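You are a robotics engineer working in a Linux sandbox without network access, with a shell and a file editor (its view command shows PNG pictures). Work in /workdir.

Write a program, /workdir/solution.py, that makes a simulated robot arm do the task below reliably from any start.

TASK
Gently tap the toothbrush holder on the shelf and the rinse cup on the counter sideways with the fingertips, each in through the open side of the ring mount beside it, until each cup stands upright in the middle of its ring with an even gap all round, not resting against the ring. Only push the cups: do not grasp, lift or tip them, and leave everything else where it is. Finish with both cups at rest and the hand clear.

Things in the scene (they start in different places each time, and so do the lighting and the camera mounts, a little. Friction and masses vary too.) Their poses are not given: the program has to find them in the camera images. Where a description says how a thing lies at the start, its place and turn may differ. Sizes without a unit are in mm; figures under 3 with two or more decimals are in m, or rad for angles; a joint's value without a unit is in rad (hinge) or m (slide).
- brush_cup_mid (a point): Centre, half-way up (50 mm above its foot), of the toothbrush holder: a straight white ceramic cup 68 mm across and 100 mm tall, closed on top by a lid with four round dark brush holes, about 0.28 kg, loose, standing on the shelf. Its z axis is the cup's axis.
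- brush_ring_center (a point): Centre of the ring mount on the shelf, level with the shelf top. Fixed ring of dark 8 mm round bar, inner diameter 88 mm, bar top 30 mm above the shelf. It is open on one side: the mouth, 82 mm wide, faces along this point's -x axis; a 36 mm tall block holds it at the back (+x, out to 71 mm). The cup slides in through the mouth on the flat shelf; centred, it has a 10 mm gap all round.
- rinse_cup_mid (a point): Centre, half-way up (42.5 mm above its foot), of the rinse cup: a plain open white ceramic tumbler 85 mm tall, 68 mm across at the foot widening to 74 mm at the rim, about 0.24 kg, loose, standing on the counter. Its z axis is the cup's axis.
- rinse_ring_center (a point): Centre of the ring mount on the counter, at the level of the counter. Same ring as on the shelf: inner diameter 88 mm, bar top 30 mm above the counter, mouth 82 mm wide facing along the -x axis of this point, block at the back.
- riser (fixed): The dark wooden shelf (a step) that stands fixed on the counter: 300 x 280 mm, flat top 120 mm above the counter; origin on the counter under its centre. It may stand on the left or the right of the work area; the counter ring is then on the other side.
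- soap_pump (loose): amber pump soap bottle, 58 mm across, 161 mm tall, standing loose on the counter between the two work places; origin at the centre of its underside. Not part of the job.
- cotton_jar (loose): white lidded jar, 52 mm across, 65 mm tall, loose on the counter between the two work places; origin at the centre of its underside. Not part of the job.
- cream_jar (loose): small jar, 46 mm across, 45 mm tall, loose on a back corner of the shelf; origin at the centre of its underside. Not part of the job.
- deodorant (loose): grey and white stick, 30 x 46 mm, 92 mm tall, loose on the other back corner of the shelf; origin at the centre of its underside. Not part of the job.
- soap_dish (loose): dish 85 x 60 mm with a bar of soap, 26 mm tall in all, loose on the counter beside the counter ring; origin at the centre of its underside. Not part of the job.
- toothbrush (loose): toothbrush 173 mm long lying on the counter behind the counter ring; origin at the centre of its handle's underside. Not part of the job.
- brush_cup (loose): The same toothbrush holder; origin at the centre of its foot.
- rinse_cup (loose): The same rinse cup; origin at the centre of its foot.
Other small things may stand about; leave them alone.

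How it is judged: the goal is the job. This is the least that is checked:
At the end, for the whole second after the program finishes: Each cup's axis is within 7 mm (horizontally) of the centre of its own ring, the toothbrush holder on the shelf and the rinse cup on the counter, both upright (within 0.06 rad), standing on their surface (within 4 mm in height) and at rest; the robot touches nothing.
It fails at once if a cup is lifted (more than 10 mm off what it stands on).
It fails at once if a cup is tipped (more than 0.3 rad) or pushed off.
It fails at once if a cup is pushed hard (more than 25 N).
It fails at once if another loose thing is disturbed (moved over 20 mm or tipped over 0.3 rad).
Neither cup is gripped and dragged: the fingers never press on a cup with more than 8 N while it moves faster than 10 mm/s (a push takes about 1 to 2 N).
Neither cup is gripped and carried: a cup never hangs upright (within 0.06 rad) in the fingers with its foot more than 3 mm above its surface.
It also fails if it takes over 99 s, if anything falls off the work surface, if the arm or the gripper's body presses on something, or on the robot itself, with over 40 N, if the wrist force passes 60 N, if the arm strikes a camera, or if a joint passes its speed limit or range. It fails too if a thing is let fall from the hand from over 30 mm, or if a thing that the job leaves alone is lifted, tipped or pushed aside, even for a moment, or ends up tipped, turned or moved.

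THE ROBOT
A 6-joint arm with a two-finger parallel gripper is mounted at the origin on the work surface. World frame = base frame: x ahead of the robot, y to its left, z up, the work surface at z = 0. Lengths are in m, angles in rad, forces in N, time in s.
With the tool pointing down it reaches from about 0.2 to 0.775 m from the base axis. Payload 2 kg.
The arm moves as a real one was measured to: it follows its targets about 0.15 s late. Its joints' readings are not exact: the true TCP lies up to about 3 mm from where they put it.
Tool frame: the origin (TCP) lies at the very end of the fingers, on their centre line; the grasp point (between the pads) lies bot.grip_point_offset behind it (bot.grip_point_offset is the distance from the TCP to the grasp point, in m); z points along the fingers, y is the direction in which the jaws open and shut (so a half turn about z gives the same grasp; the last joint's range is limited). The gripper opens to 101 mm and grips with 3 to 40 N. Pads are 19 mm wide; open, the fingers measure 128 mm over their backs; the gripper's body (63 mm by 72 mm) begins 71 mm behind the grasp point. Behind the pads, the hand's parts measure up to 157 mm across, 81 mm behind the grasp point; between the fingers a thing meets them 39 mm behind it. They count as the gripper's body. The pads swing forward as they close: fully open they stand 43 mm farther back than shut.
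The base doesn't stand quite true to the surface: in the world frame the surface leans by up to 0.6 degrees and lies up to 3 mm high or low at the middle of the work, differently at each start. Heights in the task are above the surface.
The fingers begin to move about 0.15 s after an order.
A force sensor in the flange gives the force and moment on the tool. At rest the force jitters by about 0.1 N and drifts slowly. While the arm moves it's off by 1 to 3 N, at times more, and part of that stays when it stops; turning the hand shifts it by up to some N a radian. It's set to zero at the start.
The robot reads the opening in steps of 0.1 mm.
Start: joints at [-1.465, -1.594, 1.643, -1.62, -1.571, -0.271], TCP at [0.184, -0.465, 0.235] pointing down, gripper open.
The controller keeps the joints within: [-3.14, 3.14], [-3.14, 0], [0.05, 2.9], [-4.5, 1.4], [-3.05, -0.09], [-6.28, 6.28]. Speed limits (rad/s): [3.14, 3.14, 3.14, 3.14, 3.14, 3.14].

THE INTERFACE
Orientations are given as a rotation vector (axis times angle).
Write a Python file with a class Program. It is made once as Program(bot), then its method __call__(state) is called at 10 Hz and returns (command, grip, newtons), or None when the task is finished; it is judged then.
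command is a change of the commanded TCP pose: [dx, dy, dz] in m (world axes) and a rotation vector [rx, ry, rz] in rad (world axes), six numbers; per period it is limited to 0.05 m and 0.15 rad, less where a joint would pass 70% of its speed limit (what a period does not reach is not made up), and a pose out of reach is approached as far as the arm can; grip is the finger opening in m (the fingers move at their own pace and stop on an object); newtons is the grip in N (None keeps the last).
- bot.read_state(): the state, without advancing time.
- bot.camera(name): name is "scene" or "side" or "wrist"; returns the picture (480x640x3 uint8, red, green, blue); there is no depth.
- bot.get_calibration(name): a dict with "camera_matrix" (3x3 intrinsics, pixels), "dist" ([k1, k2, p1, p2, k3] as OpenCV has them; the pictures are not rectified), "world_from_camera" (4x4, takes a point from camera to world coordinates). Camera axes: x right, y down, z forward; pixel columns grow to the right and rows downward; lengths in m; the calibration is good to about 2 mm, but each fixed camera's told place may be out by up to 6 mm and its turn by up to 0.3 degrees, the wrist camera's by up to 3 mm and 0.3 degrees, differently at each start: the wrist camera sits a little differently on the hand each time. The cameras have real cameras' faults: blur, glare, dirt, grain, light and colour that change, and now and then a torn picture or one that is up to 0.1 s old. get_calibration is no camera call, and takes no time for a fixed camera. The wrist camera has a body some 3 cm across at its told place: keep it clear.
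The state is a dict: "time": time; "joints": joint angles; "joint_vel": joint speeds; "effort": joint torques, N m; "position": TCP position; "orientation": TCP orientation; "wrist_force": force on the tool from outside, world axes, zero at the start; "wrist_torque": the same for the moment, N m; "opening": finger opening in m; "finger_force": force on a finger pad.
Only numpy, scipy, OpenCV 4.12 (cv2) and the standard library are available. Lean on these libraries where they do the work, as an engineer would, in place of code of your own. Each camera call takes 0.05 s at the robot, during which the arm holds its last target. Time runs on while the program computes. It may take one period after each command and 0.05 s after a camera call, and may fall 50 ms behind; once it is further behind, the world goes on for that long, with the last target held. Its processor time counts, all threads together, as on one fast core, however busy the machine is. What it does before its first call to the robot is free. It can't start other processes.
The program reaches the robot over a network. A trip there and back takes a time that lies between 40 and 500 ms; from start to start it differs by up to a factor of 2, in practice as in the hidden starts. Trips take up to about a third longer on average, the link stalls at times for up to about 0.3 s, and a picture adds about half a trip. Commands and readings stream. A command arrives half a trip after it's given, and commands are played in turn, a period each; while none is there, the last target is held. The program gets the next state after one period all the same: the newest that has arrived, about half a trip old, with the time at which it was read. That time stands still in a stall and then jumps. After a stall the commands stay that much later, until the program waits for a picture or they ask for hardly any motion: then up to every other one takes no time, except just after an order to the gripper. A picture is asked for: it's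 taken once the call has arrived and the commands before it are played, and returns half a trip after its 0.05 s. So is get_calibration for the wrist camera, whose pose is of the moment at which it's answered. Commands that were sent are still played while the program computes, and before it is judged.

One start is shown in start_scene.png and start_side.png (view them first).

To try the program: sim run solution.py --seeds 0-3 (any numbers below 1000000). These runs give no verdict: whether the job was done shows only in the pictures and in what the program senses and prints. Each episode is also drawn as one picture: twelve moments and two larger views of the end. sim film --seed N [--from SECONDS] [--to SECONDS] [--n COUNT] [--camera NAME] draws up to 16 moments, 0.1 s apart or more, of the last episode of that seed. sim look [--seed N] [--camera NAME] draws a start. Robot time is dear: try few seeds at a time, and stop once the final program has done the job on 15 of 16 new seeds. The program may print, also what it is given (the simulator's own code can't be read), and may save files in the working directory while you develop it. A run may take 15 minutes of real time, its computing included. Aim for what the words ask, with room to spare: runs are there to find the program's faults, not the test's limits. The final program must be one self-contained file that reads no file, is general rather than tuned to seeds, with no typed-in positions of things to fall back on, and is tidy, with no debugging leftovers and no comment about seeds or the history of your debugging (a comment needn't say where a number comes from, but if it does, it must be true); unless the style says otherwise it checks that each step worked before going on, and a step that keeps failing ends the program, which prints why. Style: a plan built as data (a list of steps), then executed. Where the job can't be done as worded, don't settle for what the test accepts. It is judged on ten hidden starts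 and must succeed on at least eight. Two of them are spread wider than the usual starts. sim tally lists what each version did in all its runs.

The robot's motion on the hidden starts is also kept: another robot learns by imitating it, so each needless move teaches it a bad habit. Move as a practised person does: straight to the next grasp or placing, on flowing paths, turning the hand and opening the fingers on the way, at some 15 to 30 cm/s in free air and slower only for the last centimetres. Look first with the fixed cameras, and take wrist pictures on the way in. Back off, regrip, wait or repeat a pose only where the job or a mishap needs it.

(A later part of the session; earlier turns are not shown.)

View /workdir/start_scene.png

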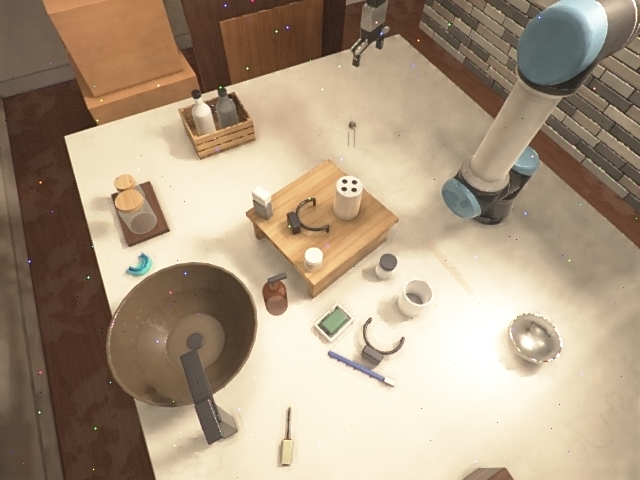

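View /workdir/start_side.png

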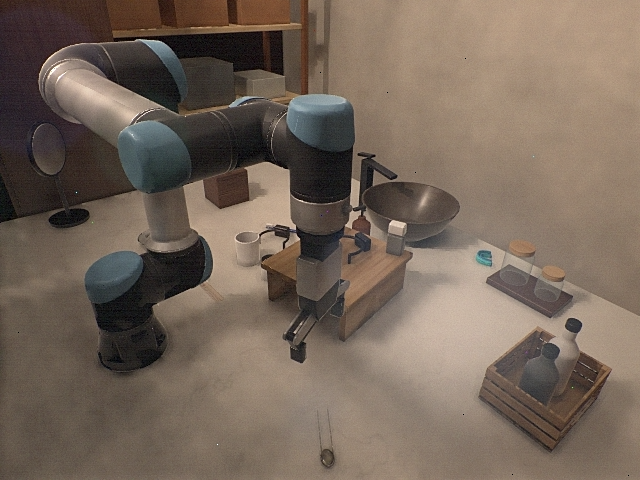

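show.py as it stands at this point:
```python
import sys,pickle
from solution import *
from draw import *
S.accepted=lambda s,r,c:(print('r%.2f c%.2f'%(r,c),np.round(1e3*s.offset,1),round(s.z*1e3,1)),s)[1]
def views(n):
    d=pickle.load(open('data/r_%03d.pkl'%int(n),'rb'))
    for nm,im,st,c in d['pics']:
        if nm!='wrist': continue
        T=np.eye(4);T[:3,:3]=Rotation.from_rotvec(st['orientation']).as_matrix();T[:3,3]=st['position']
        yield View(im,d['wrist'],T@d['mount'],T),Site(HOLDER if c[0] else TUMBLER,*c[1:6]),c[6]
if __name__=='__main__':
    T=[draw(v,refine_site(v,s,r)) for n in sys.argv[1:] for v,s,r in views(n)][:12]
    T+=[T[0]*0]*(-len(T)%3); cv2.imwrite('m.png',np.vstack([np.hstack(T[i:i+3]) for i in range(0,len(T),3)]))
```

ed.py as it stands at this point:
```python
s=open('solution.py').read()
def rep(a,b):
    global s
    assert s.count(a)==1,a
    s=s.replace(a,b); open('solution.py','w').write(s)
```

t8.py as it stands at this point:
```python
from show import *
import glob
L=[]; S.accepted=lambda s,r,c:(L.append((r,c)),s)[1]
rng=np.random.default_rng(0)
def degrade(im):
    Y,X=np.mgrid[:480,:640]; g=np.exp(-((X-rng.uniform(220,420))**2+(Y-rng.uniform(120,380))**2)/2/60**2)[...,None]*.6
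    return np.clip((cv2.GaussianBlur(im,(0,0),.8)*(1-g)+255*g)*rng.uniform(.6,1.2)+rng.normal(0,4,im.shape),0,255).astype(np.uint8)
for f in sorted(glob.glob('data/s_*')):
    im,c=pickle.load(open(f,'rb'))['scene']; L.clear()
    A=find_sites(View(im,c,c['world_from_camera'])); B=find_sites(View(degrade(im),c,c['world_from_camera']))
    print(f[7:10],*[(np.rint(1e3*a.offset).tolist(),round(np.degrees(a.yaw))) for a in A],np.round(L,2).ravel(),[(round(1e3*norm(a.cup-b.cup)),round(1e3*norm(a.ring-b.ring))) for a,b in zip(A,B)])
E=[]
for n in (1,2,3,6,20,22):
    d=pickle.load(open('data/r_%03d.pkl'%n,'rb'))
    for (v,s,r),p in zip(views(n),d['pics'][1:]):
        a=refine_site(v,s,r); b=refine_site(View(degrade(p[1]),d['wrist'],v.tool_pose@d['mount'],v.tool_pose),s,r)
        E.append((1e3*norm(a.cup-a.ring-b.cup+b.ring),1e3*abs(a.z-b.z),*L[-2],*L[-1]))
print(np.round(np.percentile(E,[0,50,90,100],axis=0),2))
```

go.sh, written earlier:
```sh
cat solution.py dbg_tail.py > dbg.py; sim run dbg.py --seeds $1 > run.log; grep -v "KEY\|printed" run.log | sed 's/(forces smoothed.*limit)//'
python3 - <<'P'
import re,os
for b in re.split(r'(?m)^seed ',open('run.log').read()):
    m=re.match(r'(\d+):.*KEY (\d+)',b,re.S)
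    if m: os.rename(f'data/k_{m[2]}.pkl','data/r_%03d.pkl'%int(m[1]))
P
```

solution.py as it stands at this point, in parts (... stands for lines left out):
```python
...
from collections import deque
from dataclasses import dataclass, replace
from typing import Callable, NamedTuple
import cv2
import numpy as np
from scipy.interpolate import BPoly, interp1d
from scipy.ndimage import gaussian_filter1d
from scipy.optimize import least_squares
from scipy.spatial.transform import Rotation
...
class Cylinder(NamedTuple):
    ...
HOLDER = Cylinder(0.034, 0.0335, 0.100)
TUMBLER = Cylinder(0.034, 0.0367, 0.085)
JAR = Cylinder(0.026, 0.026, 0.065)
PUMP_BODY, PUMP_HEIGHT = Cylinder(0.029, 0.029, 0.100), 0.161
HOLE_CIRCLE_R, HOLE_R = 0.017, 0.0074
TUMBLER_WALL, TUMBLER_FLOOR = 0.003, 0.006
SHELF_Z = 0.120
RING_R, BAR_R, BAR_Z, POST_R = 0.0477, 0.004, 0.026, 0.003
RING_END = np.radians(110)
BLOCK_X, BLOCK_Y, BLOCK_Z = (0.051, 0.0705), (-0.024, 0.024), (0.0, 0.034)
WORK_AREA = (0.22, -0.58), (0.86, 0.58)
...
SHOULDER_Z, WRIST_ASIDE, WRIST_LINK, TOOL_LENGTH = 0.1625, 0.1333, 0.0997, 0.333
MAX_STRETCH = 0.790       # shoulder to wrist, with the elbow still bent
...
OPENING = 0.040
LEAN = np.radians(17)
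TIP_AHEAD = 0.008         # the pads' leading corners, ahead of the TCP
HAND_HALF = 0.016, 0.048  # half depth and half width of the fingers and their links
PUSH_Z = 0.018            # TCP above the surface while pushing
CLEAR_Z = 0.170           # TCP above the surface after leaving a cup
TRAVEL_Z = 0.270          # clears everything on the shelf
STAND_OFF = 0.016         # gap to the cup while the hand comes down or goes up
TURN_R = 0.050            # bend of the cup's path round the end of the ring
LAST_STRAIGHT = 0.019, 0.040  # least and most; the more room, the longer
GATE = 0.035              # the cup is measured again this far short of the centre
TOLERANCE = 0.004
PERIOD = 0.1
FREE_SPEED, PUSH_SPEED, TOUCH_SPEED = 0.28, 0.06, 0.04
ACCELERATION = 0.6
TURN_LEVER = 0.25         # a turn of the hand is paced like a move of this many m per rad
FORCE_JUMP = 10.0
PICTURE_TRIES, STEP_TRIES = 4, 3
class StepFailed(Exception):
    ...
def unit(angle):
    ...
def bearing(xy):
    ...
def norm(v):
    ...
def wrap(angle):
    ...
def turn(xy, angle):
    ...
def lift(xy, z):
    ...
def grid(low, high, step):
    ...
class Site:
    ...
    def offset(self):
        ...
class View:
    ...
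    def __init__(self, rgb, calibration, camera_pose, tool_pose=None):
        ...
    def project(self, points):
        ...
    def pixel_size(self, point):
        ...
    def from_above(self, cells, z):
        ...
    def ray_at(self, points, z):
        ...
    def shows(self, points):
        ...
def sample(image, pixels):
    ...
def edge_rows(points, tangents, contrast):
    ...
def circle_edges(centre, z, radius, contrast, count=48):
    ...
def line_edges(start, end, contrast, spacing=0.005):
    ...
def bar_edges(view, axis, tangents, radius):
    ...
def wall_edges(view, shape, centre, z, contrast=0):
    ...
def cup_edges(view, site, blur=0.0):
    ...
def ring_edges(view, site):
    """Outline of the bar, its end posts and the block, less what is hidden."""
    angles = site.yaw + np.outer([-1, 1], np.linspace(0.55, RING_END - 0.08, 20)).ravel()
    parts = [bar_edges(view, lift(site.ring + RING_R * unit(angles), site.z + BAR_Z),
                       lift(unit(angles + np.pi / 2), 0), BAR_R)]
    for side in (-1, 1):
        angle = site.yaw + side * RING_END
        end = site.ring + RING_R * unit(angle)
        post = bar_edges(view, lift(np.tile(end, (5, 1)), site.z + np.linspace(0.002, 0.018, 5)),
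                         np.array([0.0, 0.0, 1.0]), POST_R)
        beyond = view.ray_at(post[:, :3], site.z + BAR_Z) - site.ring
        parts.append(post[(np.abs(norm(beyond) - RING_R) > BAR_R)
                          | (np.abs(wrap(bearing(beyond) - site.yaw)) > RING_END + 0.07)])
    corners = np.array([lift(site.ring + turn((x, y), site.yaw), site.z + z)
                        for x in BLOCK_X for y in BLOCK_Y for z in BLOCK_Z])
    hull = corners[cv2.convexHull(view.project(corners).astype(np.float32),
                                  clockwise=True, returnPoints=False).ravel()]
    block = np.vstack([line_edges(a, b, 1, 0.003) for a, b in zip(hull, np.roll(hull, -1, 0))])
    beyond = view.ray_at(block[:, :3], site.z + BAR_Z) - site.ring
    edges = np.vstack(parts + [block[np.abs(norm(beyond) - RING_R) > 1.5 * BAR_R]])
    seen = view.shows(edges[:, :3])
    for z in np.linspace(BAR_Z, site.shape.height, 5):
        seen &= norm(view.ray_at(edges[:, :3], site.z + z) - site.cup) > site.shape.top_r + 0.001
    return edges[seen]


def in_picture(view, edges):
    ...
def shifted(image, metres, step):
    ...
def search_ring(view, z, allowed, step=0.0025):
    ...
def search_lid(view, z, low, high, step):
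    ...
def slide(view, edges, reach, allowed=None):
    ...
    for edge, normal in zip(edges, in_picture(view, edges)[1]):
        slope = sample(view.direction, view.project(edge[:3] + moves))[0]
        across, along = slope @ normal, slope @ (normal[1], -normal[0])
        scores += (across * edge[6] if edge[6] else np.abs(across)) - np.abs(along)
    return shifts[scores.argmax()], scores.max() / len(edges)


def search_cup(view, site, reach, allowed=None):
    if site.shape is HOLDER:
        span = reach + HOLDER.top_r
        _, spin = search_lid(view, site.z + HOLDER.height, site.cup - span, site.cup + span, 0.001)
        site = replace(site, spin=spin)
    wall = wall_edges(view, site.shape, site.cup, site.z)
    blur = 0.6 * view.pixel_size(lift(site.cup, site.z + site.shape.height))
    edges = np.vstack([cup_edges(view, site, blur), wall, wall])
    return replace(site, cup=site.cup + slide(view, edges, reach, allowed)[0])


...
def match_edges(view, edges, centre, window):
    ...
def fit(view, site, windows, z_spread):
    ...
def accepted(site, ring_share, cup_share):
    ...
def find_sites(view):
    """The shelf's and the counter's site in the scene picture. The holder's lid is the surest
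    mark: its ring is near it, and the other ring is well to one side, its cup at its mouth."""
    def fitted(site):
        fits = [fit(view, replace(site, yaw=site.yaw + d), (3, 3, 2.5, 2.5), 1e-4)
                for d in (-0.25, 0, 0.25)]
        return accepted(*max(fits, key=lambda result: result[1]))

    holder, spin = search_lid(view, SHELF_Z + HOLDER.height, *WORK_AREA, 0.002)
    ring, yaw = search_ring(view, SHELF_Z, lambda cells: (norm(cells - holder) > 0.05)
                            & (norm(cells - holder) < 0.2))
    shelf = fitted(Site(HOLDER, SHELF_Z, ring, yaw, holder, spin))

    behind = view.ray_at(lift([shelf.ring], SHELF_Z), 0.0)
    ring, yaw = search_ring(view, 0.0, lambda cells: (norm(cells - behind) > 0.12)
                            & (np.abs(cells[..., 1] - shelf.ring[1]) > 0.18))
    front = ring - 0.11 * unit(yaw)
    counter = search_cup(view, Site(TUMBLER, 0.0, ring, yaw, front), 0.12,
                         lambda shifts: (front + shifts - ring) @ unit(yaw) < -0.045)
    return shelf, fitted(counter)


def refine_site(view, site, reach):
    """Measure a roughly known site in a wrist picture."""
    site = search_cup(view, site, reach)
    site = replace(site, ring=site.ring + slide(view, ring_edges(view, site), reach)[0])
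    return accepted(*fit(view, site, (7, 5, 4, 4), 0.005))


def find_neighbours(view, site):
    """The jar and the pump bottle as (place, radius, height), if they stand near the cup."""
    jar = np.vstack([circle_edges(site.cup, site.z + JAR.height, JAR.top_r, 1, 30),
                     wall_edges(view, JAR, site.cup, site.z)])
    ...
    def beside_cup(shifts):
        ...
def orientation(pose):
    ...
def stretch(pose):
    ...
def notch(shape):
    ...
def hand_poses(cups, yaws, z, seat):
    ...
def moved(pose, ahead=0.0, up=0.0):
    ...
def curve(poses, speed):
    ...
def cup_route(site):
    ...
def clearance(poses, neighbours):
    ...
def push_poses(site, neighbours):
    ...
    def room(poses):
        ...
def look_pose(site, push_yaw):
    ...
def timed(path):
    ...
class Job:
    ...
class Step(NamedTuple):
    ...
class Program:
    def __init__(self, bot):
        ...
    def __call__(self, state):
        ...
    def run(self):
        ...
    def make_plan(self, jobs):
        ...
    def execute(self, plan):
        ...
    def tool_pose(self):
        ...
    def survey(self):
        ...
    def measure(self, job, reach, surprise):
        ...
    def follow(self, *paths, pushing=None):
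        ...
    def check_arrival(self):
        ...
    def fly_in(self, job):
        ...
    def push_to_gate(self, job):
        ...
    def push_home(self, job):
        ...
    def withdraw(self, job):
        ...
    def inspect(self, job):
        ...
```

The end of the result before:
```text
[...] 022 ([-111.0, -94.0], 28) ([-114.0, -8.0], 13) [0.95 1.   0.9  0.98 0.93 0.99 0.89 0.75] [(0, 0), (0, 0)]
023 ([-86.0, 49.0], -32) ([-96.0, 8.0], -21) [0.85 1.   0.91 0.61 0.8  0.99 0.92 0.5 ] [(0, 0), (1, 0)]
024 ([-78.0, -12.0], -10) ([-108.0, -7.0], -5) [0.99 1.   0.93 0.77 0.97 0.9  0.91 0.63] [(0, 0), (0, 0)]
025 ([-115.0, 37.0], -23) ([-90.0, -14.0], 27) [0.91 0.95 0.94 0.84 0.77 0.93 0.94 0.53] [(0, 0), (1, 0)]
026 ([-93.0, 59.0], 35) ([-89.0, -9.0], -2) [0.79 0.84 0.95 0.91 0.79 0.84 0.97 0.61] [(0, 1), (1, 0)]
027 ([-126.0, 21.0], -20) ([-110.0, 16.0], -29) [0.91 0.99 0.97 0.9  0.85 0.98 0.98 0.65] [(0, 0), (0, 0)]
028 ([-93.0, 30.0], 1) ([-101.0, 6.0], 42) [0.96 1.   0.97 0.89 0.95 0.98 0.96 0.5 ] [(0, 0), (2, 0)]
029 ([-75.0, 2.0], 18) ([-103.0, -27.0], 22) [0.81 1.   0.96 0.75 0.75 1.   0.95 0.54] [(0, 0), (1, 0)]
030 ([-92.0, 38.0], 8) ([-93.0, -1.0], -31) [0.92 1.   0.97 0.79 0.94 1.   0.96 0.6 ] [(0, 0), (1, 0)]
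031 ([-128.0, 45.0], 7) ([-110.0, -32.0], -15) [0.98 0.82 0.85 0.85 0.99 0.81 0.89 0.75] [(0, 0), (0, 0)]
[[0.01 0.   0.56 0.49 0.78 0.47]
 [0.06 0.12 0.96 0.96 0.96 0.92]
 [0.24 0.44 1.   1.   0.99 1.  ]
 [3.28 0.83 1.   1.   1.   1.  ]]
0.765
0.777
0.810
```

```bash
cd /workdir; cat > t9.py <<'E'
from show import *
L=[]; S.accepted=lambda s,r,c:(L.append((r,c)),s)[1]
T=[]
for n in (0,4,8,10,21,26,17):
    im,c=pickle.load(open('data/s_%03d.pkl'%n,'rb'))['scene'];v=View(im,c,c['world_from_camera']);A=find_sites(v)[0]
    T.append(cv2.getRectSubPix(draw(v,A,5),(450,450),tuple(np.rint(5*v.project(lift(A.ring,.15)))+.5)))
for n in (1,2,3,6,20,22):
    for k,(v,s,r) in enumerate(views(n)):
        a=refine_site(v,s,r)
        if L[-1][0]<.7: print(n,k,L[-1],s.yaw,a.yaw,a.offset); T.append(cv2.resize(draw(v,a,2)[:700,280:980],(450,450)))
T+=[T[0]*0]
cv2.imwrite('m.png',np.vstack([np.hstack(T[:4]),np.hstack(T[4:8])]))
E
python3 t9.py
```

View /workdir/m.png

```text
3 4 (np.float64(0.5576923076923077), np.float64(0.7971014492753623)) -0.07041378367701318 -0.048198595236458475 [-0.03512226  0.00543932]
```

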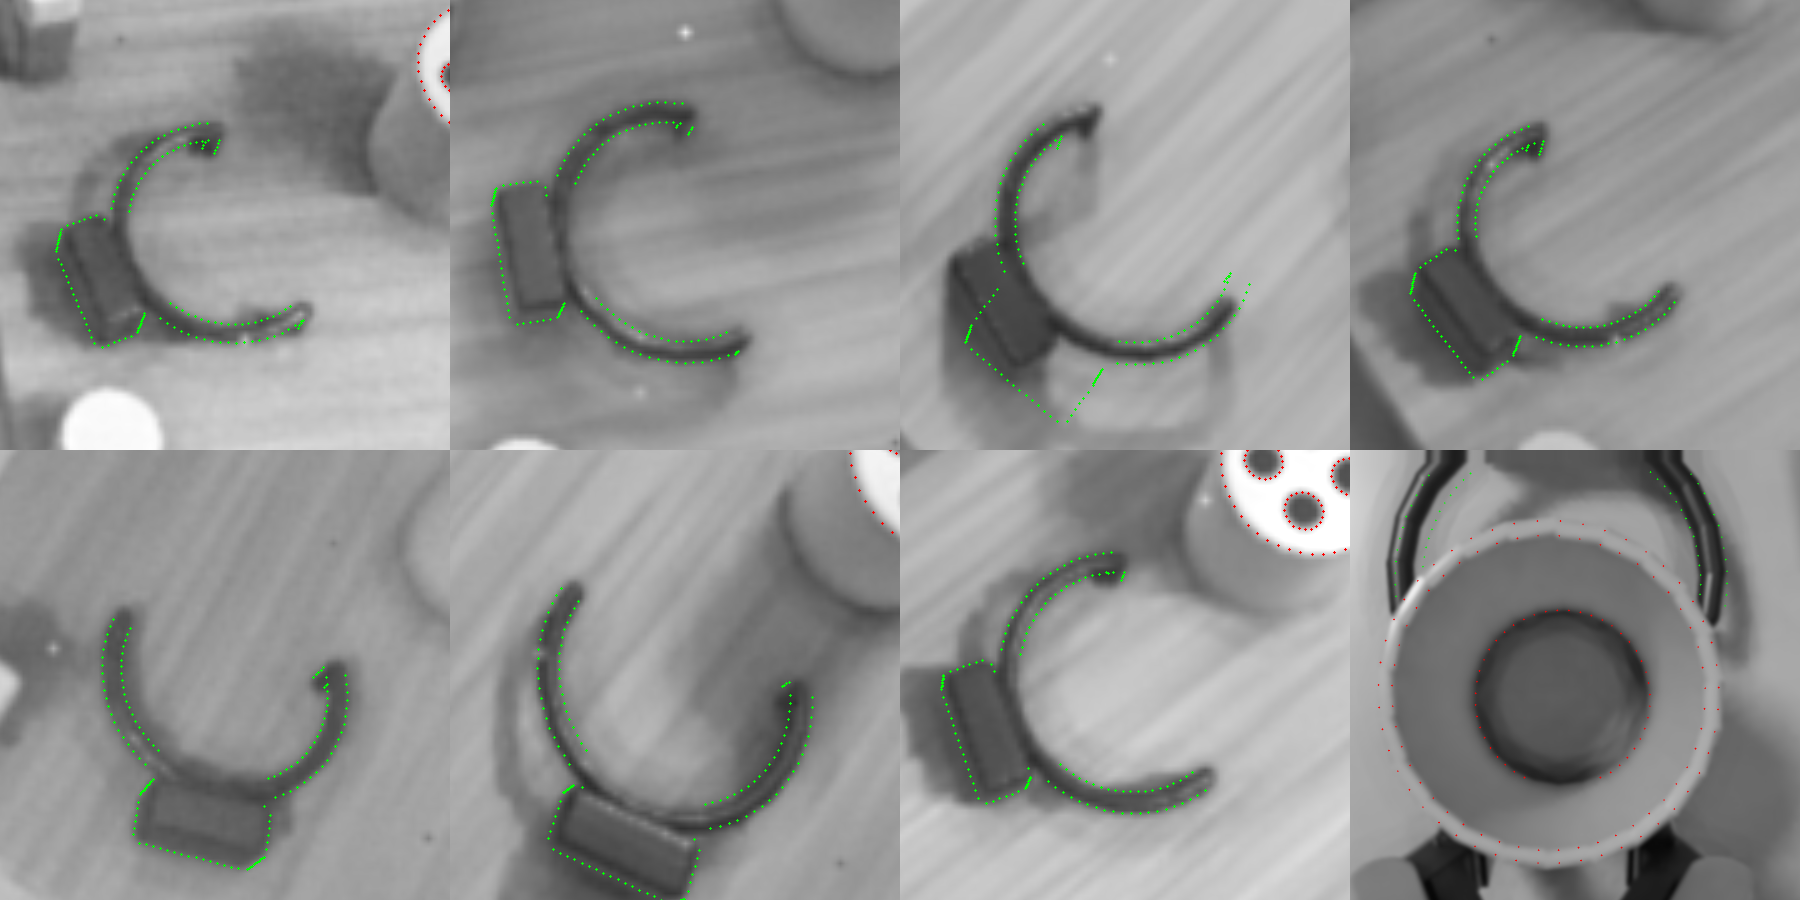

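```bash
cd /workdir; python3 - <<'E'
import ed
from ed import rep
def between(a,b): return ed.s[ed.s.index(a):ed.s.index(b)]
rep('''def search_cup(''','''def place_ring(view, site, reach, yaw_reach):
    """Shift and turn the ring to where it stands out darkest, which its shadow and the
    highlights on its bar do not."""
    size = view.pixel_size(lift(site.ring, site.z + BAR_Z))

    def contrast(trial, shifts):
        edges = ring_edges(view, trial)
        if len(edges) < 12:
            raise StepFailed("too little of the ring is in view")
        pixels = view.project(edges[:, :3] + lift(shifts, 0)[:, None])
        out = in_picture(view, edges)[1] / size
        return sum(sample(view.log, pixels + d * out) - sample(view.log, pixels - d * out)
                   for d in (0.001, 0.002, 0.0035)).mean(1)

    for span in reach, 0.004:
        shifts = grid((-span, -span), (span, span), span / 16)
        site = replace(site, ring=site.ring + shifts[contrast(site, shifts).argmax()])
        turns = 0.04 * np.arange(-int(yaw_reach / 0.04), int(yaw_reach / 0.04) + 1)
        site = max((replace(site, yaw=site.yaw + d) for d in turns),
                   key=lambda trial: contrast(trial, np.zeros((1, 2)))[0])
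    return site


def search_cup(''')
rep(between("        fits = [fit(","    holder, spin = "),'''        return accepted(*fit(view, place_ring(view, site, 0.005, 0.5), (3, 2.5, 2.5), 1e-4))

''')
rep('''def refine_site(view, site, reach):
    """Measure a roughly known site in a wrist picture."""
    site = search_cup(view, site, reach)
    site = replace(site, ring=site.ring + slide(view, ring_edges(view, site), reach)[0])
''','''def refine_site(view, site, reach):
    """Measure a roughly known site in a wrist picture. The ring's yaw is searched only while
    the cup is too far off to hide its ends."""
    yaw_reach = 0.4 if norm(site.offset) > RING_R else 0.0
    site = place_ring(view, search_cup(view, site, reach), reach, yaw_reach)
''')
E
OPENBLAS_NUM_THREADS=1 python3 t8.py; python3 show.py 1 2 3 6 20 22 | paste - - - ; cat > t9.py <<'E'
from show import *
S.accepted=lambda s,r,c:s
T=[]
for n in range(32):
    im,c=pickle.load(open('data/s_%03d.pkl'%n,'rb'))['scene'];v=View(im,c,c['world_from_camera'])
    for A in find_sites(v): T.append(cv2.getRectSubPix(draw(v,A,2.2),(180,180),tuple(np.rint(2.2*v.project(lift(A.ring+.02*unit(A.yaw),A.z+.03)))+.5)))
T+=[T[0]*0]*2
cv2.imwrite('m.png',np.vstack([np.hstack(T[i:i+11]) for i in range(0,66,11)]))
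for n in (1,2,3,6,20,22): print([np.round(np.degrees([s.yaw,refine_site(v,replace(s,yaw=s.yaw+.3),r).yaw])) for v,s,r in list(views(n))[::3]])
E
python3 t9.py
```

View /workdir/m.png

```text
Traceback (most recent call last):
  File "/workdir/t8.py", line 10, in <module>
    A=find_sites(View(im,c,c['world_from_camera'])); B=find_sites(View(degrade(im),c,c['world_from_camera']))
  File "/workdir/solution.py", line 409, in find_sites
    shelf = fitted(Site(HOLDER, SHELF_Z, ring, yaw, holder, spin))
  File "/workdir/solution.py", line 404, in fitted
    return accepted(*fit(view, place_ring(view, site, 0.005, 0.5), (3, 2.5, 2.5), 1e-4))
                               ~~~~~~~~~~^^^^^^^^^^^^^^^^^^^^^^^^
  File "/workdir/solution.py", line 334, in place_ring
    site = replace(site, ring=site.ring + shifts[contrast(site, shifts).argmax()])
                                                 ~~~~~~~~^^^^^^^^^^^^^^
  File "/workdir/solution.py", line 327, in contrast
    pixels = view.project(edges[:, :3] + lift(shifts, 0)[:, None])
                          ~~~~~~~~~~~~~^~~~~~~~~~~~~~~~~~~~~~~~~~
ValueError: operands could not be broadcast together with shapes (136,3) (32,1,32,3) 
Traceback (most recent call last):
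  File "/workdir/show.py", line 12, in <module>
    T=[draw(v,refine_site(v,s,r)) for n in sys.argv[1:] for v,s,r in views(n)][:12]
              ~~~~~~~~~~~^^^^^^^
  File "/workdir/solution.py", line 424, in refine_site
    site = place_ring(view, search_cup(view, site, reach), reach, yaw_reach)
  File "/workdir/solution.py", line 334, in place_ring
    site = replace(site, ring=site.ring + shifts[contrast(site, shifts).argmax()])
                                                 ~~~~~~~~^^^^^^^^^^^^^^
  File "/workdir/solution.py", line 327, in contrast
    pixels = view.project(edges[:, :3] + lift(shifts, 0)[:, None])
                          ~~~~~~~~~~~~~^~~~~~~~~~~~~~~~~~~~~~~~~~
ValueError: operands could not be broadcast together with shapes (106,3) (32,1,32,3) 
Traceback (most recent call last):
  File "/workdir/t9.py", line 6, in <module>
    for A in find_sites(v): T.append(cv2.getRectSubPix(draw(v,A,2.2),(180,180),tuple(np.rint(2.2*v.project(lift(A.ring+.02*unit(A.yaw),A.z+.03)))+.5)))
             ~~~~~~~~~~^^^
  File "/workdir/solution.py", line 409, in find_sites
    shelf = fitted(Site(HOLDER, SHELF_Z, ring, yaw, holder, spin))
  File "/workdir/solution.py", line 404, in fitted
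    return accepted(*fit(view, place_ring(view, site, 0.005, 0.5), (3, 2.5, 2.5), 1e-4))
                               ~~~~~~~~~~^^^^^^^^^^^^^^^^^^^^^^^^
  File "/workdir/solution.py", line 334, in place_ring
    site = replace(site, ring=site.ring + shifts[contrast(site, shifts).argmax()])
                                                 ~~~~~~~~^^^^^^^^^^^^^^
  File "/workdir/solution.py", line 327, in contrast
    pixels = view.project(edges[:, :3] + lift(shifts, 0)[:, None])
                          ~~~~~~~~~~~~~^~~~~~~~~~~~~~~~~~~~~~~~~~
ValueError: operands could not be broadcast together with shapes (136,3) (32,1,32,3)
```

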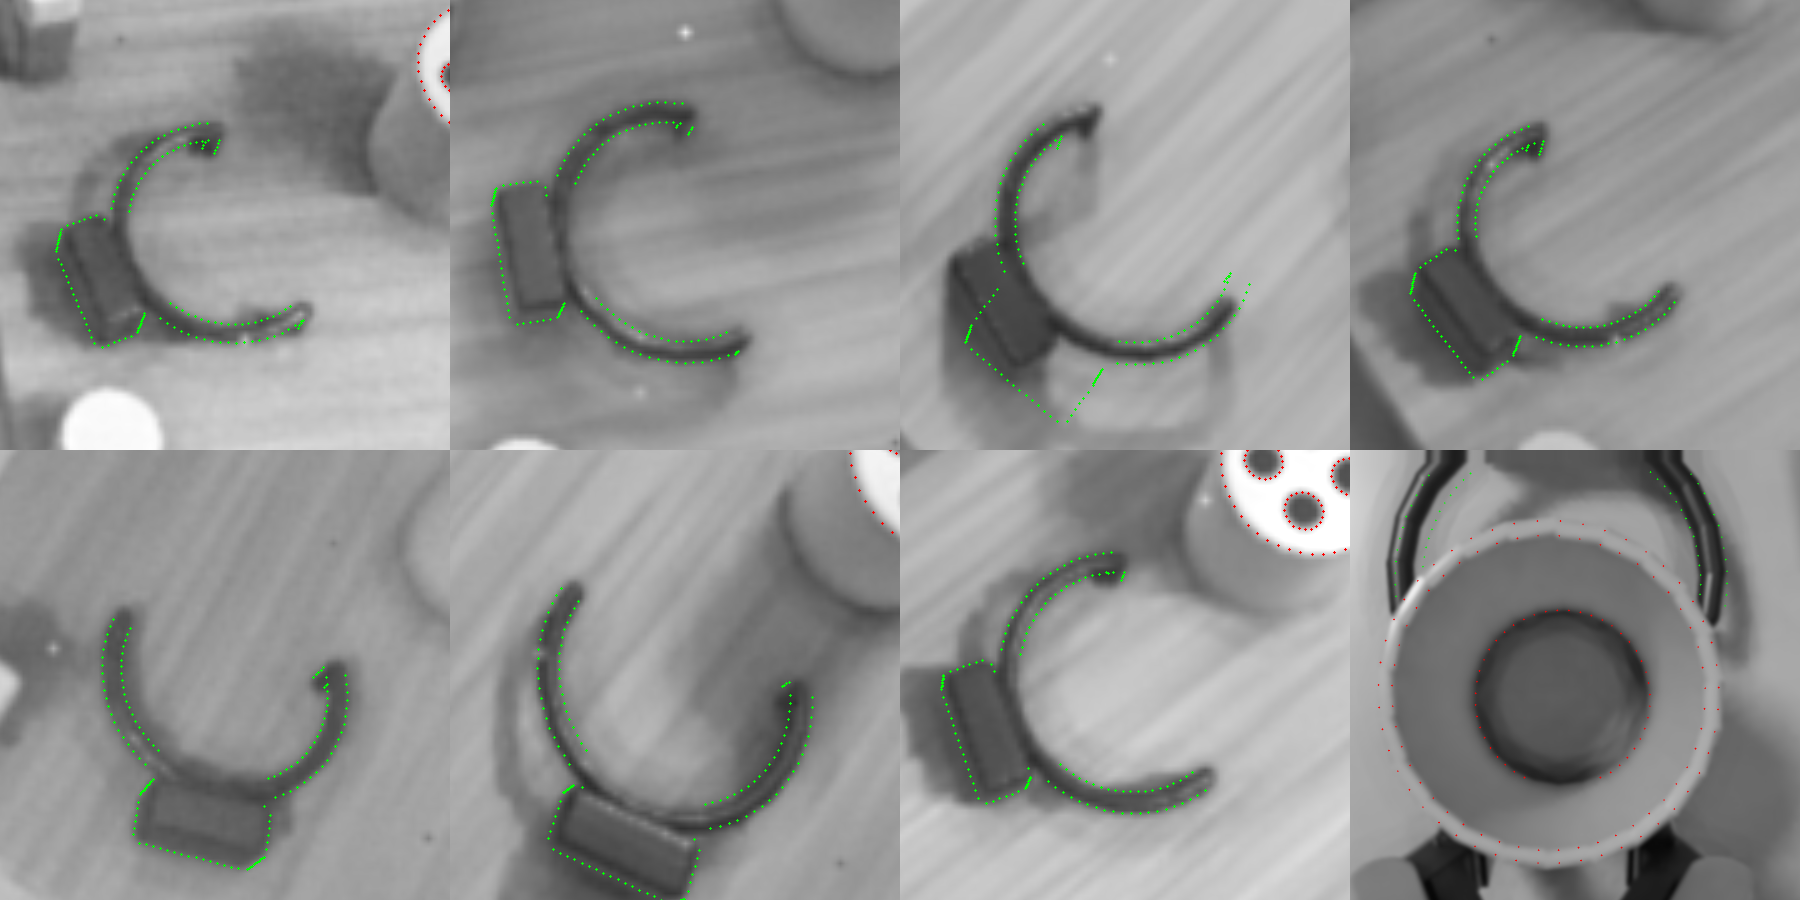

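```bash
cd /workdir; sed -i 's|(span, span), span / 16)|(span, span), span / 16).reshape(-1, 2)|' solution.py; export OPENBLAS_NUM_THREADS=1; python3 t8.py; python3 show.py 1 2 3 6 20 22 | paste - - - ; python3 t9.py
```

View /workdir/m.png

```text
000 ([-118.0, -4.0], -10) ([-102.0, -12.0], 4) [0.65 1.   0.93 0.89 0.61 1.   0.89 0.54] [(0, 1), (1, 0)]
001 ([-54.0, -97.0], 20) ([-107.0, -17.0], -9) [0.93 0.91 0.91 0.84 0.9  0.91 0.91 0.66] [(0, 0), (0, 0)]
002 ([-103.0, 23.0], -10) ([-95.0, -6.0], -45) [0.96 0.98 0.99 0.87 0.96 0.98 0.97 0.54] [(0, 0), (1, 0)]
003 ([-106.0, 23.0], -19) ([-96.0, 12.0], -4) [0.92 1.   0.95 0.85 0.9  0.99 0.95 0.6 ] [(0, 0), (1, 0)]
004 ([-106.0, -94.0], -26) ([-88.0, -21.0], 4) [0.74 0.98 0.98 0.71 0.71 0.98 0.97 0.53] [(0, 1), (0, 0)]
005 ([-73.0, 13.0], -2) ([-103.0, 10.0], -11) [0.83 1.   0.9  0.95 0.81 1.   0.88 0.86] [(0, 0), (0, 0)]
006 ([-138.0, 41.0], -40) ([-113.0, 22.0], 0) [0.94 0.98 0.91 0.57 0.93 0.98 0.91 0.47] [(0, 0), (0, 0)]
007 ([-85.0, -61.0], -30) ([-93.0, 7.0], 19) [0.97 0.97 0.93 0.89 0.95 0.9  0.93 0.64] [(0, 0), (0, 0)]
008 ([-129.0, 48.0], -4) ([-99.0, 6.0], -3) [0.77 0.99 0.99 0.69 0.88 0.98 0.99 0.54] [(0, 0), (1, 0)]
009 ([-89.0, 49.0], -35) ([-94.0, -12.0], 35) [0.99 0.98 0.97 0.91 0.97 0.98 0.99 0.76] [(0, 0), (0, 0)]
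010 ([-141.0, -71.0], 7) ([-94.0, -20.0], 41) [0.75 1.   0.92 0.96 0.74 1.   0.87 0.67] [(0, 0), (0, 0)]
011 ([-135.0, -29.0], -15) ([-101.0, 18.0], -51) [0.88 1.   0.96 0.63 0.93 0.98 0.92 0.49] [(0, 1), (1, 0)]
012 ([-105.0, 14.0], -16) ([-87.0, -16.0], -9) [0.92 1.   0.98 0.77 0.84 0.99 0.97 0.58] [(0, 0), (1, 0)]
013 ([-83.0, -11.0], -15) ([-117.0, 19.0], -21) [0.91 1.   0.83 0.9  0.91 1.   0.8  0.72] [(0, 0), (0, 0)]
014 ([-75.0, -12.0], -18) ([-96.0, 27.0], 8) [0.88 1.   0.99 0.85 0.87 1.   0.99 0.64] [(0, 0), (0, 0)]
015 ([-113.0, -85.0], 6) ([-109.0, 2.0], 19) [0.9  0.98 0.97 0.61 0.89 0.95 0.93 0.43] [(0, 0), (1, 0)]
016 ([-91.0, 45.0], -14) ([-114.0, -7.0], 19) [0.92 0.99 0.96 0.72 0.86 0.98 0.91 0.49] [(0, 0), (1, 0)]
017 ([-84.0, -40.0], -16) ([-99.0, -28.0], 7) [0.8  1.   0.9  0.92 0.83 1.   0.91 0.52] [(0, 0), (1, 0)]
018 ([-94.0, 3.0], 4) ([-96.0, 5.0], -12) [0.97 0.97 0.84 0.8  0.94 0.98 0.85 0.65] [(0, 0), (1, 1)]
019 ([-82.0, 15.0], -11) ([-104.0, 6.0], -26) [0.94 1.   0.99 0.87 0.85 1.   0.94 0.57] [(0, 0), (0, 0)]
020 ([-100.0, -39.0], -21) ([-122.0, -10.0], 32) [0.95 0.89 0.93 1.   0.91 0.88 0.96 0.75] [(0, 0), (1, 0)]
021 ([-92.0, 109.0], 42) ([-114.0, 27.0], -20) [0.83 1.   0.99 0.72 0.82 0.98 0.99 0.49] [(0, 0), (1, 0)]
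022 ([-111.0, -95.0], 28) ([-114.0, -8.0], 13) [0.95 1.   0.9  0.98 0.93 1.   0.89 0.75] [(0, 0), (0, 0)]
023 ([-86.0, 49.0], -32) ([-96.0, 8.0], -21) [0.85 1.   0.91 0.6  0.81 0.99 0.92 0.5 ] [(0, 0), (1, 0)]
024 ([-78.0, -12.0], -10) ([-108.0, -7.0], -5) [0.98 1.   0.93 0.77 0.97 0.91 0.91 0.64] [(0, 0), (0, 0)]
025 ([-115.0, 37.0], -23) ([-90.0, -14.0], 27) [0.91 0.97 0.94 0.83 0.83 0.95 0.94 0.52] [(0, 0), (1, 0)]
026 ([-93.0, 59.0], 35) ([-90.0, -9.0], -2) [0.79 0.85 0.95 0.91 0.78 0.84 0.97 0.62] [(0, 1), (0, 0)]
027 ([-126.0, 21.0], -20) ([-110.0, 16.0], -29) [0.91 0.99 0.97 0.9  0.84 0.98 0.98 0.66] [(0, 0), (0, 0)]
028 ([-93.0, 30.0], 1) ([-101.0, 6.0], 42) [0.96 1.   0.97 0.89 0.95 0.98 0.96 0.51] [(0, 0), (2, 0)]
029 ([-75.0, 2.0], 18) ([-103.0, -27.0], 22) [0.81 1.   0.96 0.75 0.75 1.   0.95 0.55] [(0, 0), (1, 0)]
030 ([-92.0, 38.0], 8) ([-93.0, -1.0], -31) [0.91 1.   0.97 0.8  0.94 1.   0.96 0.61] [(0, 0), (1, 0)]
031 ([-128.0, 45.0], 7) ([-110.0, -31.0], -15) [0.98 0.82 0.86 0.85 0.98 0.81 0.89 0.75] [(0, 0), (0, 0)]
[[0.01 0.   0.78 0.49 0.78 0.47]
 [0.07 0.1  0.96 0.95 0.96 0.92]
 [0.2  0.34 1.   1.   0.99 0.99]
 [0.41 0.75 1.   1.   1.   1.  ]]
r0.90 c0.97 [-56.4 -99.1] 118.9	r0.95 c0.88 [-37.8  -2.7] 120.9	r0.90 c0.98 [-0.5 -0.6] 120.7
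r0.98 c0.92 [-106.   -18.2] 1.2	r1.00 c0.77 [-40.    0.3] 1.6	r0.92 c0.92 [ 0.8 -0. ] 2.2
r0.96 c0.99 [-96.9  -6.4] -2.9	r0.96 c0.89 [-40.2  -1.6] -2.7	r1.00 c0.99 [ 0.9 -0.4] -1.9
r0.84 c1.00 [-105.9   21. ] 120.6	r1.00 c0.84 [-39.1   2.2] 122.3	r0.82 c1.00 [0.2 0.2] 121.9
r0.85 c0.95 [-110.2   14.3] 117.0	r0.96 c0.90 [-36.4   3.9] 119.3	r0.78 c0.96 [ 0.6 -0.1] 119.6
r0.91 c0.92 [-98.7  11.8] -1.4	r0.90 c0.83 [-38.4   3.4] -0.5	r0.98 c0.98 [ 1.5 -0.2] 0.6
r0.95 c0.49 [-114.9   21.9] 3.7	r0.98 c0.74 [-34.6   4.5] 5.8	r0.93 c0.88 [ 1.  -0.3] 6.9
r0.95 c1.00 [-137.5   38. ] 125.6	r1.00 c0.96 [-37.9   1.8] 126.5	r0.88 c0.99 [ 0.7 -0.5] 126.9
r0.96 c0.99 [-100.6  -38.4] 123.8	r1.00 c0.88 [-37.2  -1.2] 124.4	r0.92 c0.98 [ 0.7 -0.4] 125.1
r0.98 c0.99 [-121.5   -9.6] -0.4	r0.98 c0.87 [-37.7   1.7] 1.6	r0.98 c0.94 [ 1.1 -0.3] 2.7
r0.96 c1.00 [-114.1  -95.8] 117.4	r0.97 c0.85 [-37.   -3.8] 118.9	r0.92 c0.96 [ 1.7 -0.3] 118.9
r0.96 c0.99 [-116.7   -8.4] -2.7	r0.96 c0.85 [-36.9  -0.1] -3.1	r0.95 c0.99 [ 1.2 -0.1] -0.8
[array([20., 21.]), array([-9., -9.])]
[array([-45., -44.]), array([-10., -11.])]
[array([-19., -23.]), array([-4., -4.])]
[array([-0.,  0.]), array([-40., -41.])]
[array([-20., -19.]), array([32., 32.])]
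[array([28., 28.]), array([13., 13.])]
```

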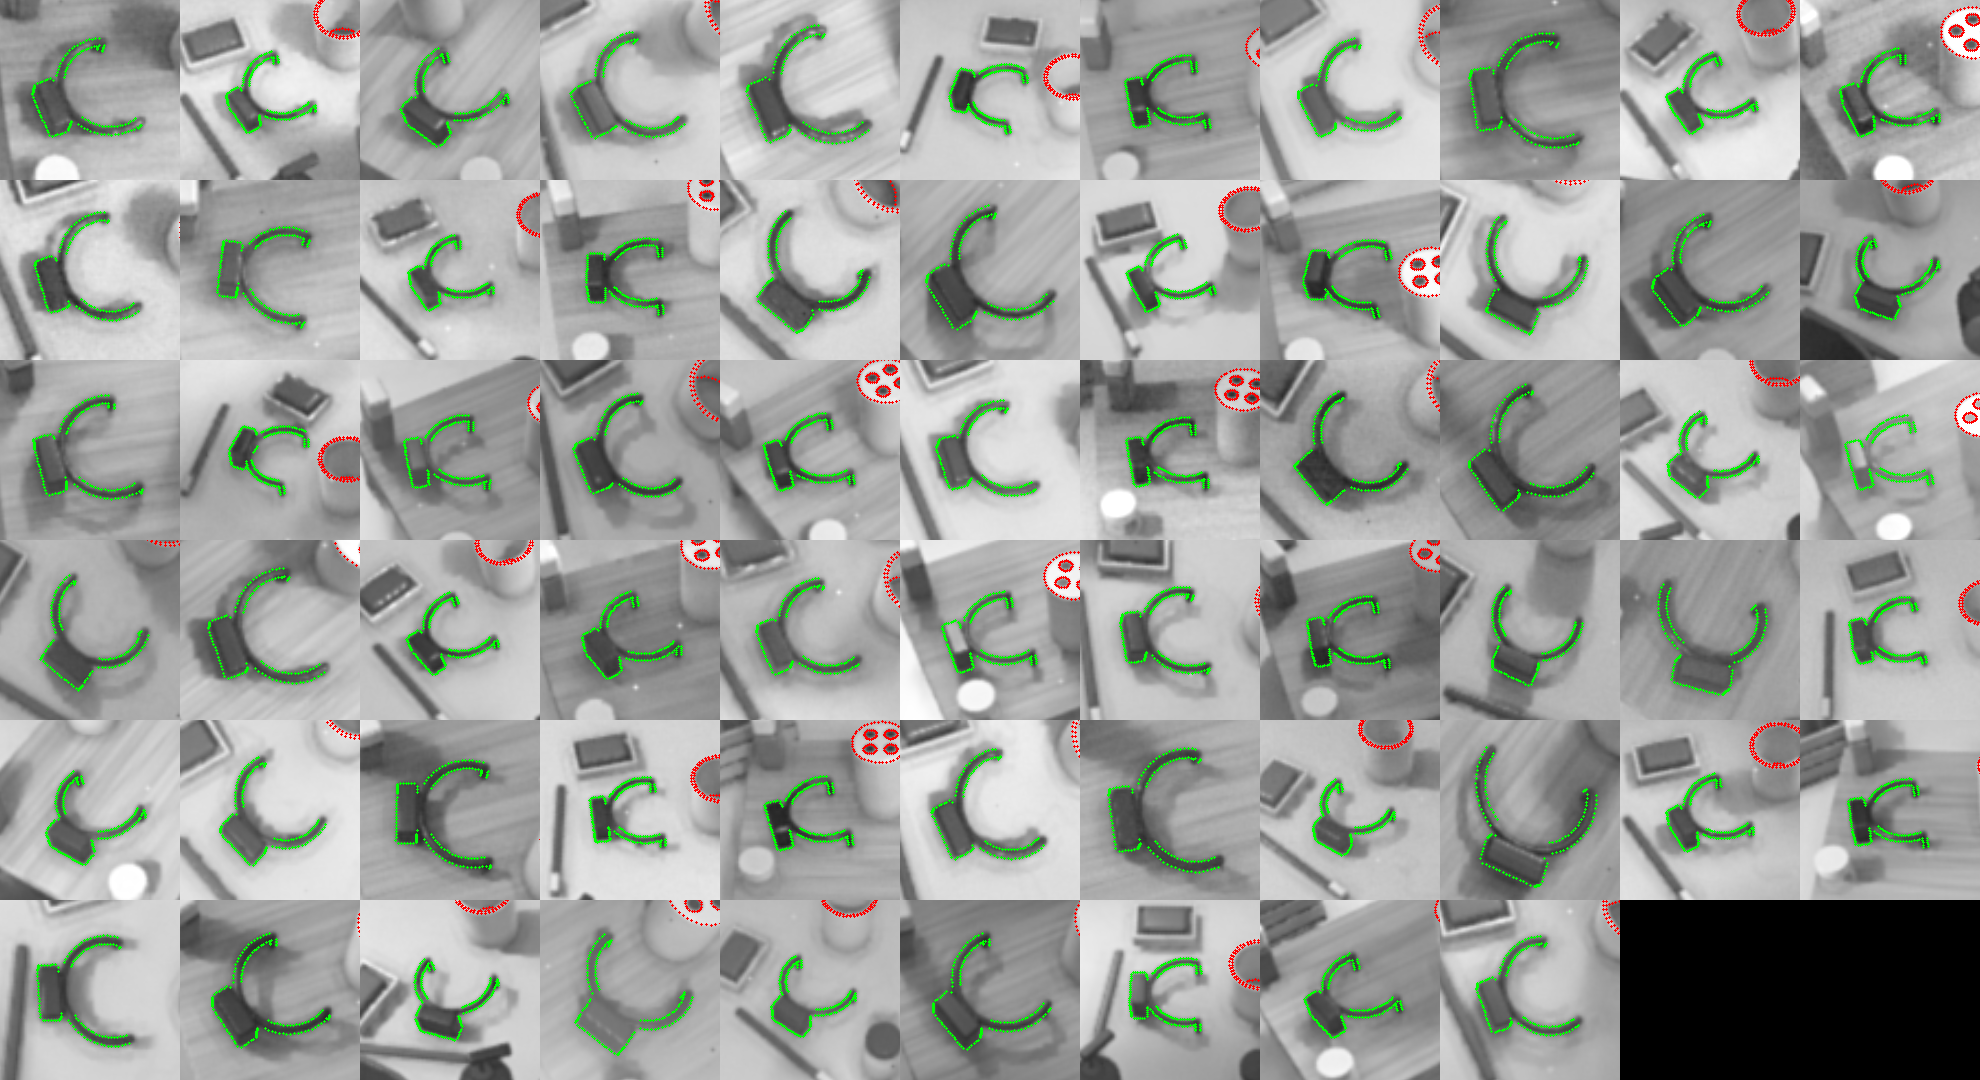

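```bash
cd /workdir; sed -i 's|np.linspace(0.55, RING_END - 0.08, 20)|np.linspace(0.55, RING_END + 0.02, 22)|' solution.py; OPENBLAS_NUM_THREADS=1 python3 t9.py; bash go.sh 21,26
cat solution.py dbg_tail.py > inj.py; cat >> inj.py <<'E'
_Q=Program
class Program(_Q):
    def push_home(s,job):
        if job.failures: yield from super().push_home(job); return
        r=job.site.ring; job.site=replace(job.site,ring=r+turn((-.008,.002),job.site.yaw))
        if job.site.shape is TUMBLER: job.site=replace(job.site,ring=r); raise StepFailed('injected')
        yield from super().push_home(job); job.site=replace(job.site,ring=r,cup=r)
E
sim run inj.py --seeds 8
```

```text
[array([20., 21.]), array([-9., -9.])]
[array([-45., -44.]), array([-10.,  -9.])]
[array([-19., -23.]), array([-4., -4.])]
[array([-0.,  0.]), array([-40., -41.])]
[array([-20., -19.]), array([32., 32.])]
[array([28., 28.]), array([13., 12.])]
seed 21: ran (22.37 s, 0.5 s of it while the program computed)
  peaks : {'wrist_N': 0.82, 'joint_speed': 0.37}
       fit r0.84 c1.00 ring(507.2 278.6) yaw 42.5 z 120.0 off(-91.4 108.4)
       fit r0.98 c0.77 ring(629.9 -315.0) yaw -20.0 z -0.0 off(-113.6 27.0)
       fit r0.97 c0.98 ring(634.4 -313.8) yaw -19.0 z 3.9 off(-113.3 29.3)
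      t 2.8 seat [34.1  4. ] Fjump 2.4
       fit r1.00 c0.73 ring(636.2 -313.8) yaw -19.0 z 3.7 off(-36.4 -1.1)
      t 6.6 seat [37.1 -0.4] Fjump 2.3
       fit r0.98 c0.97 ring(634.9 -313.0) yaw -19.4 z 3.8 off(1.3 -0.2)
      t 9.6 seat [53.  -0.3] Fjump 2.7
    The rinse cup stands 1.4 mm from the centre of its ring.
       fit r0.85 c1.00 ring(511.4 279.0) yaw 42.0 z 120.4 off(-92.2 107.9)
      t 13.2 seat [35.3  2.5] Fjump 2.1
       fit r1.00 c0.91 ring(512.6 281.5) yaw 28.8 z 122.9 off(-36.1 -7.6)
      t 17.8 seat [36.6 -0.4] Fjump 2.4
       fit r0.94 c0.99 ring(511.3 281.1) yaw 42.3 z 123.0 off(0.7 -0.7)
      t 20.8 seat [52.  -0.5] Fjump 2.4
    The toothbrush holder stands 1.0 mm from the centre of its ring.
seed 26: ran (20.57 s, 0.67 s of it while the program computed)
  peaks : {'wrist_N': 1.04, 'joint_speed': 0.33}
       fit r0.76 c0.86 ring(613.2 336.6) yaw 35.0 z 120.0 off(-93.3 59.3)
       fit r0.96 c0.92 ring(521.3 -219.8) yaw -1.7 z -0.0 off(-89.2 -8.8)
       fit r1.00 c0.58 ring(517.4 -229.4) yaw -1.9 z 0.8 off(-90.6 -9.5)
      t 2.8 seat [25.1 -8.9] Fjump 3.8
       fit r1.00 c0.82 ring(519.6 -231.0) yaw -1.9 z 0.1 off(-40.3 2.8)
      t 6.1 seat [33.8  1.4] Fjump 2.3
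       fit r0.98 c0.90 ring(518.1 -229.3) yaw -2.1 z 1.5 off(0.9 -0.7)
      t 9.0 seat [49.   2.3] Fjump 2.8
    The rinse cup stands 1.1 mm from the centre of its ring.
       fit r0.96 c1.00 ring(612.2 335.1) yaw 33.9 z 116.9 off(-98.2 59.0)
      t 12.2 seat [28.4 -4.2] Fjump 3.2
       fit r1.00 c0.86 ring(612.5 333.5) yaw 33.9 z 118.6 off(-37.4 1.8)
      t 16.0 seat [32.9 -0.1] Fjump 2.9
       fit r0.94 c0.99 ring(610.7 333.2) yaw 34.3 z 118.5 off(0.7 0.3)
      t 18.9 seat [48.   0.9] Fjump 2.5
    The toothbrush holder stands 0.7 mm from the centre of its ring.
seed 21 drawn, picture: /workdir/pics/film_43_21.png
seed 26 drawn, picture: /workdir/pics/film_43_26.png
2 run
seed 8: ran (34.56 s, 1.2 s of it while the program computed)
  peaks (forces smoothed over 0.04 s; joint_speed as a share of its limit): {'wrist_N': 1.86, 'joint_speed': 0.29}
  printed:
       fit r0.77 c0.99 ring(596.2 255.5) yaw -4.4 z 120.0 off(-129.4 48.1)
       fit r0.97 c0.69 ring(640.4 -303.6) yaw -2.7 z -0.0 off(-98.9 6.5)
       fit r1.00 c1.00 ring(638.5 -300.9) yaw -2.8 z 0.1 off(-100.2 5.9)
      t 3.1 seat [28.4  1.7] Fjump 4.5
       fit r0.97 c0.81 ring(639.4 -301.1) yaw -2.8 z 0.7 off(-37.7 0.6)
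      t 6.8 seat [35.   0.3] Fjump 2.9
    Trying again: rinse cup, push_home: injected
       fit r0.93 c0.99 ring(637.9 -300.7) yaw -2.9 z -0.1 off(-37.1 0.2)
      t 9.8 seat [51.  0.] Fjump 2.6
       fit r0.98 c0.81 ring(639.5 -301.2) yaw -2.9 z 0.7 off(-37.7 0.5)
      t 12.4 seat [37.2 -0.1] Fjump 3.1
       fit r1.00 c0.95 ring(638.0 -300.7) yaw -3.0 z 0.8 off(-1.2 -0.0)
      t 15.6 seat [50.5  0.4] Fjump 2.9
    The rinse cup stands 1.2 mm from the centre of its ring.
       fit r0.97 c1.00 ring(589.6 257.8) yaw -4.0 z 120.2 off(-129.5 50.1)
      t 19.3 seat [24.4 -1.4] Fjump 3.7
       fit r1.00 c0.86 ring(591.2 258.7) yaw -4.0 z 121.4 off(-38.2 -0.1)
      t 23.7 seat [34.5  0.8] Fjump 2.7
       fit r0.97 c0.96 ring(589.8 258.4) yaw -4.2 z 121.2 off(-7.6 2.1)
       fit r0.97 c0.96 ring(589.9 258.5) yaw -4.2 z 121.2 off(-7.6 2.0)
      t 26.7 seat [49.6  0.5] Fjump 2.6
    Trying again: toothbrush holder, inspect: the cup stands 7.9 mm off centre
       fit r0.94 c0.98 ring(589.7 258.3) yaw -4.2 z 120.9 off(-7.6 2.1)
      t 28.3 seat [51.8 -0.1] Fjump 1.1
       fit r1.00 c0.95 ring(590.9 258.7) yaw -4.3 z 121.2 off(-7.8 2.1)
      t 30.5 seat [36.3  0.5] Fjump 1.9
       fit r0.87 c0.98 ring(589.7 258.6) yaw -4.4 z 121.5 off(-1.6 0.3)
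      t 32.9 seat [49.6  0.6] Fjump 2.7
    The toothbrush holder stands 1.6 mm from the centre of its ring.
    KEY 8256041
seed 8 drawn, picture: /workdir/pics/film_44_8.png
1 run
```

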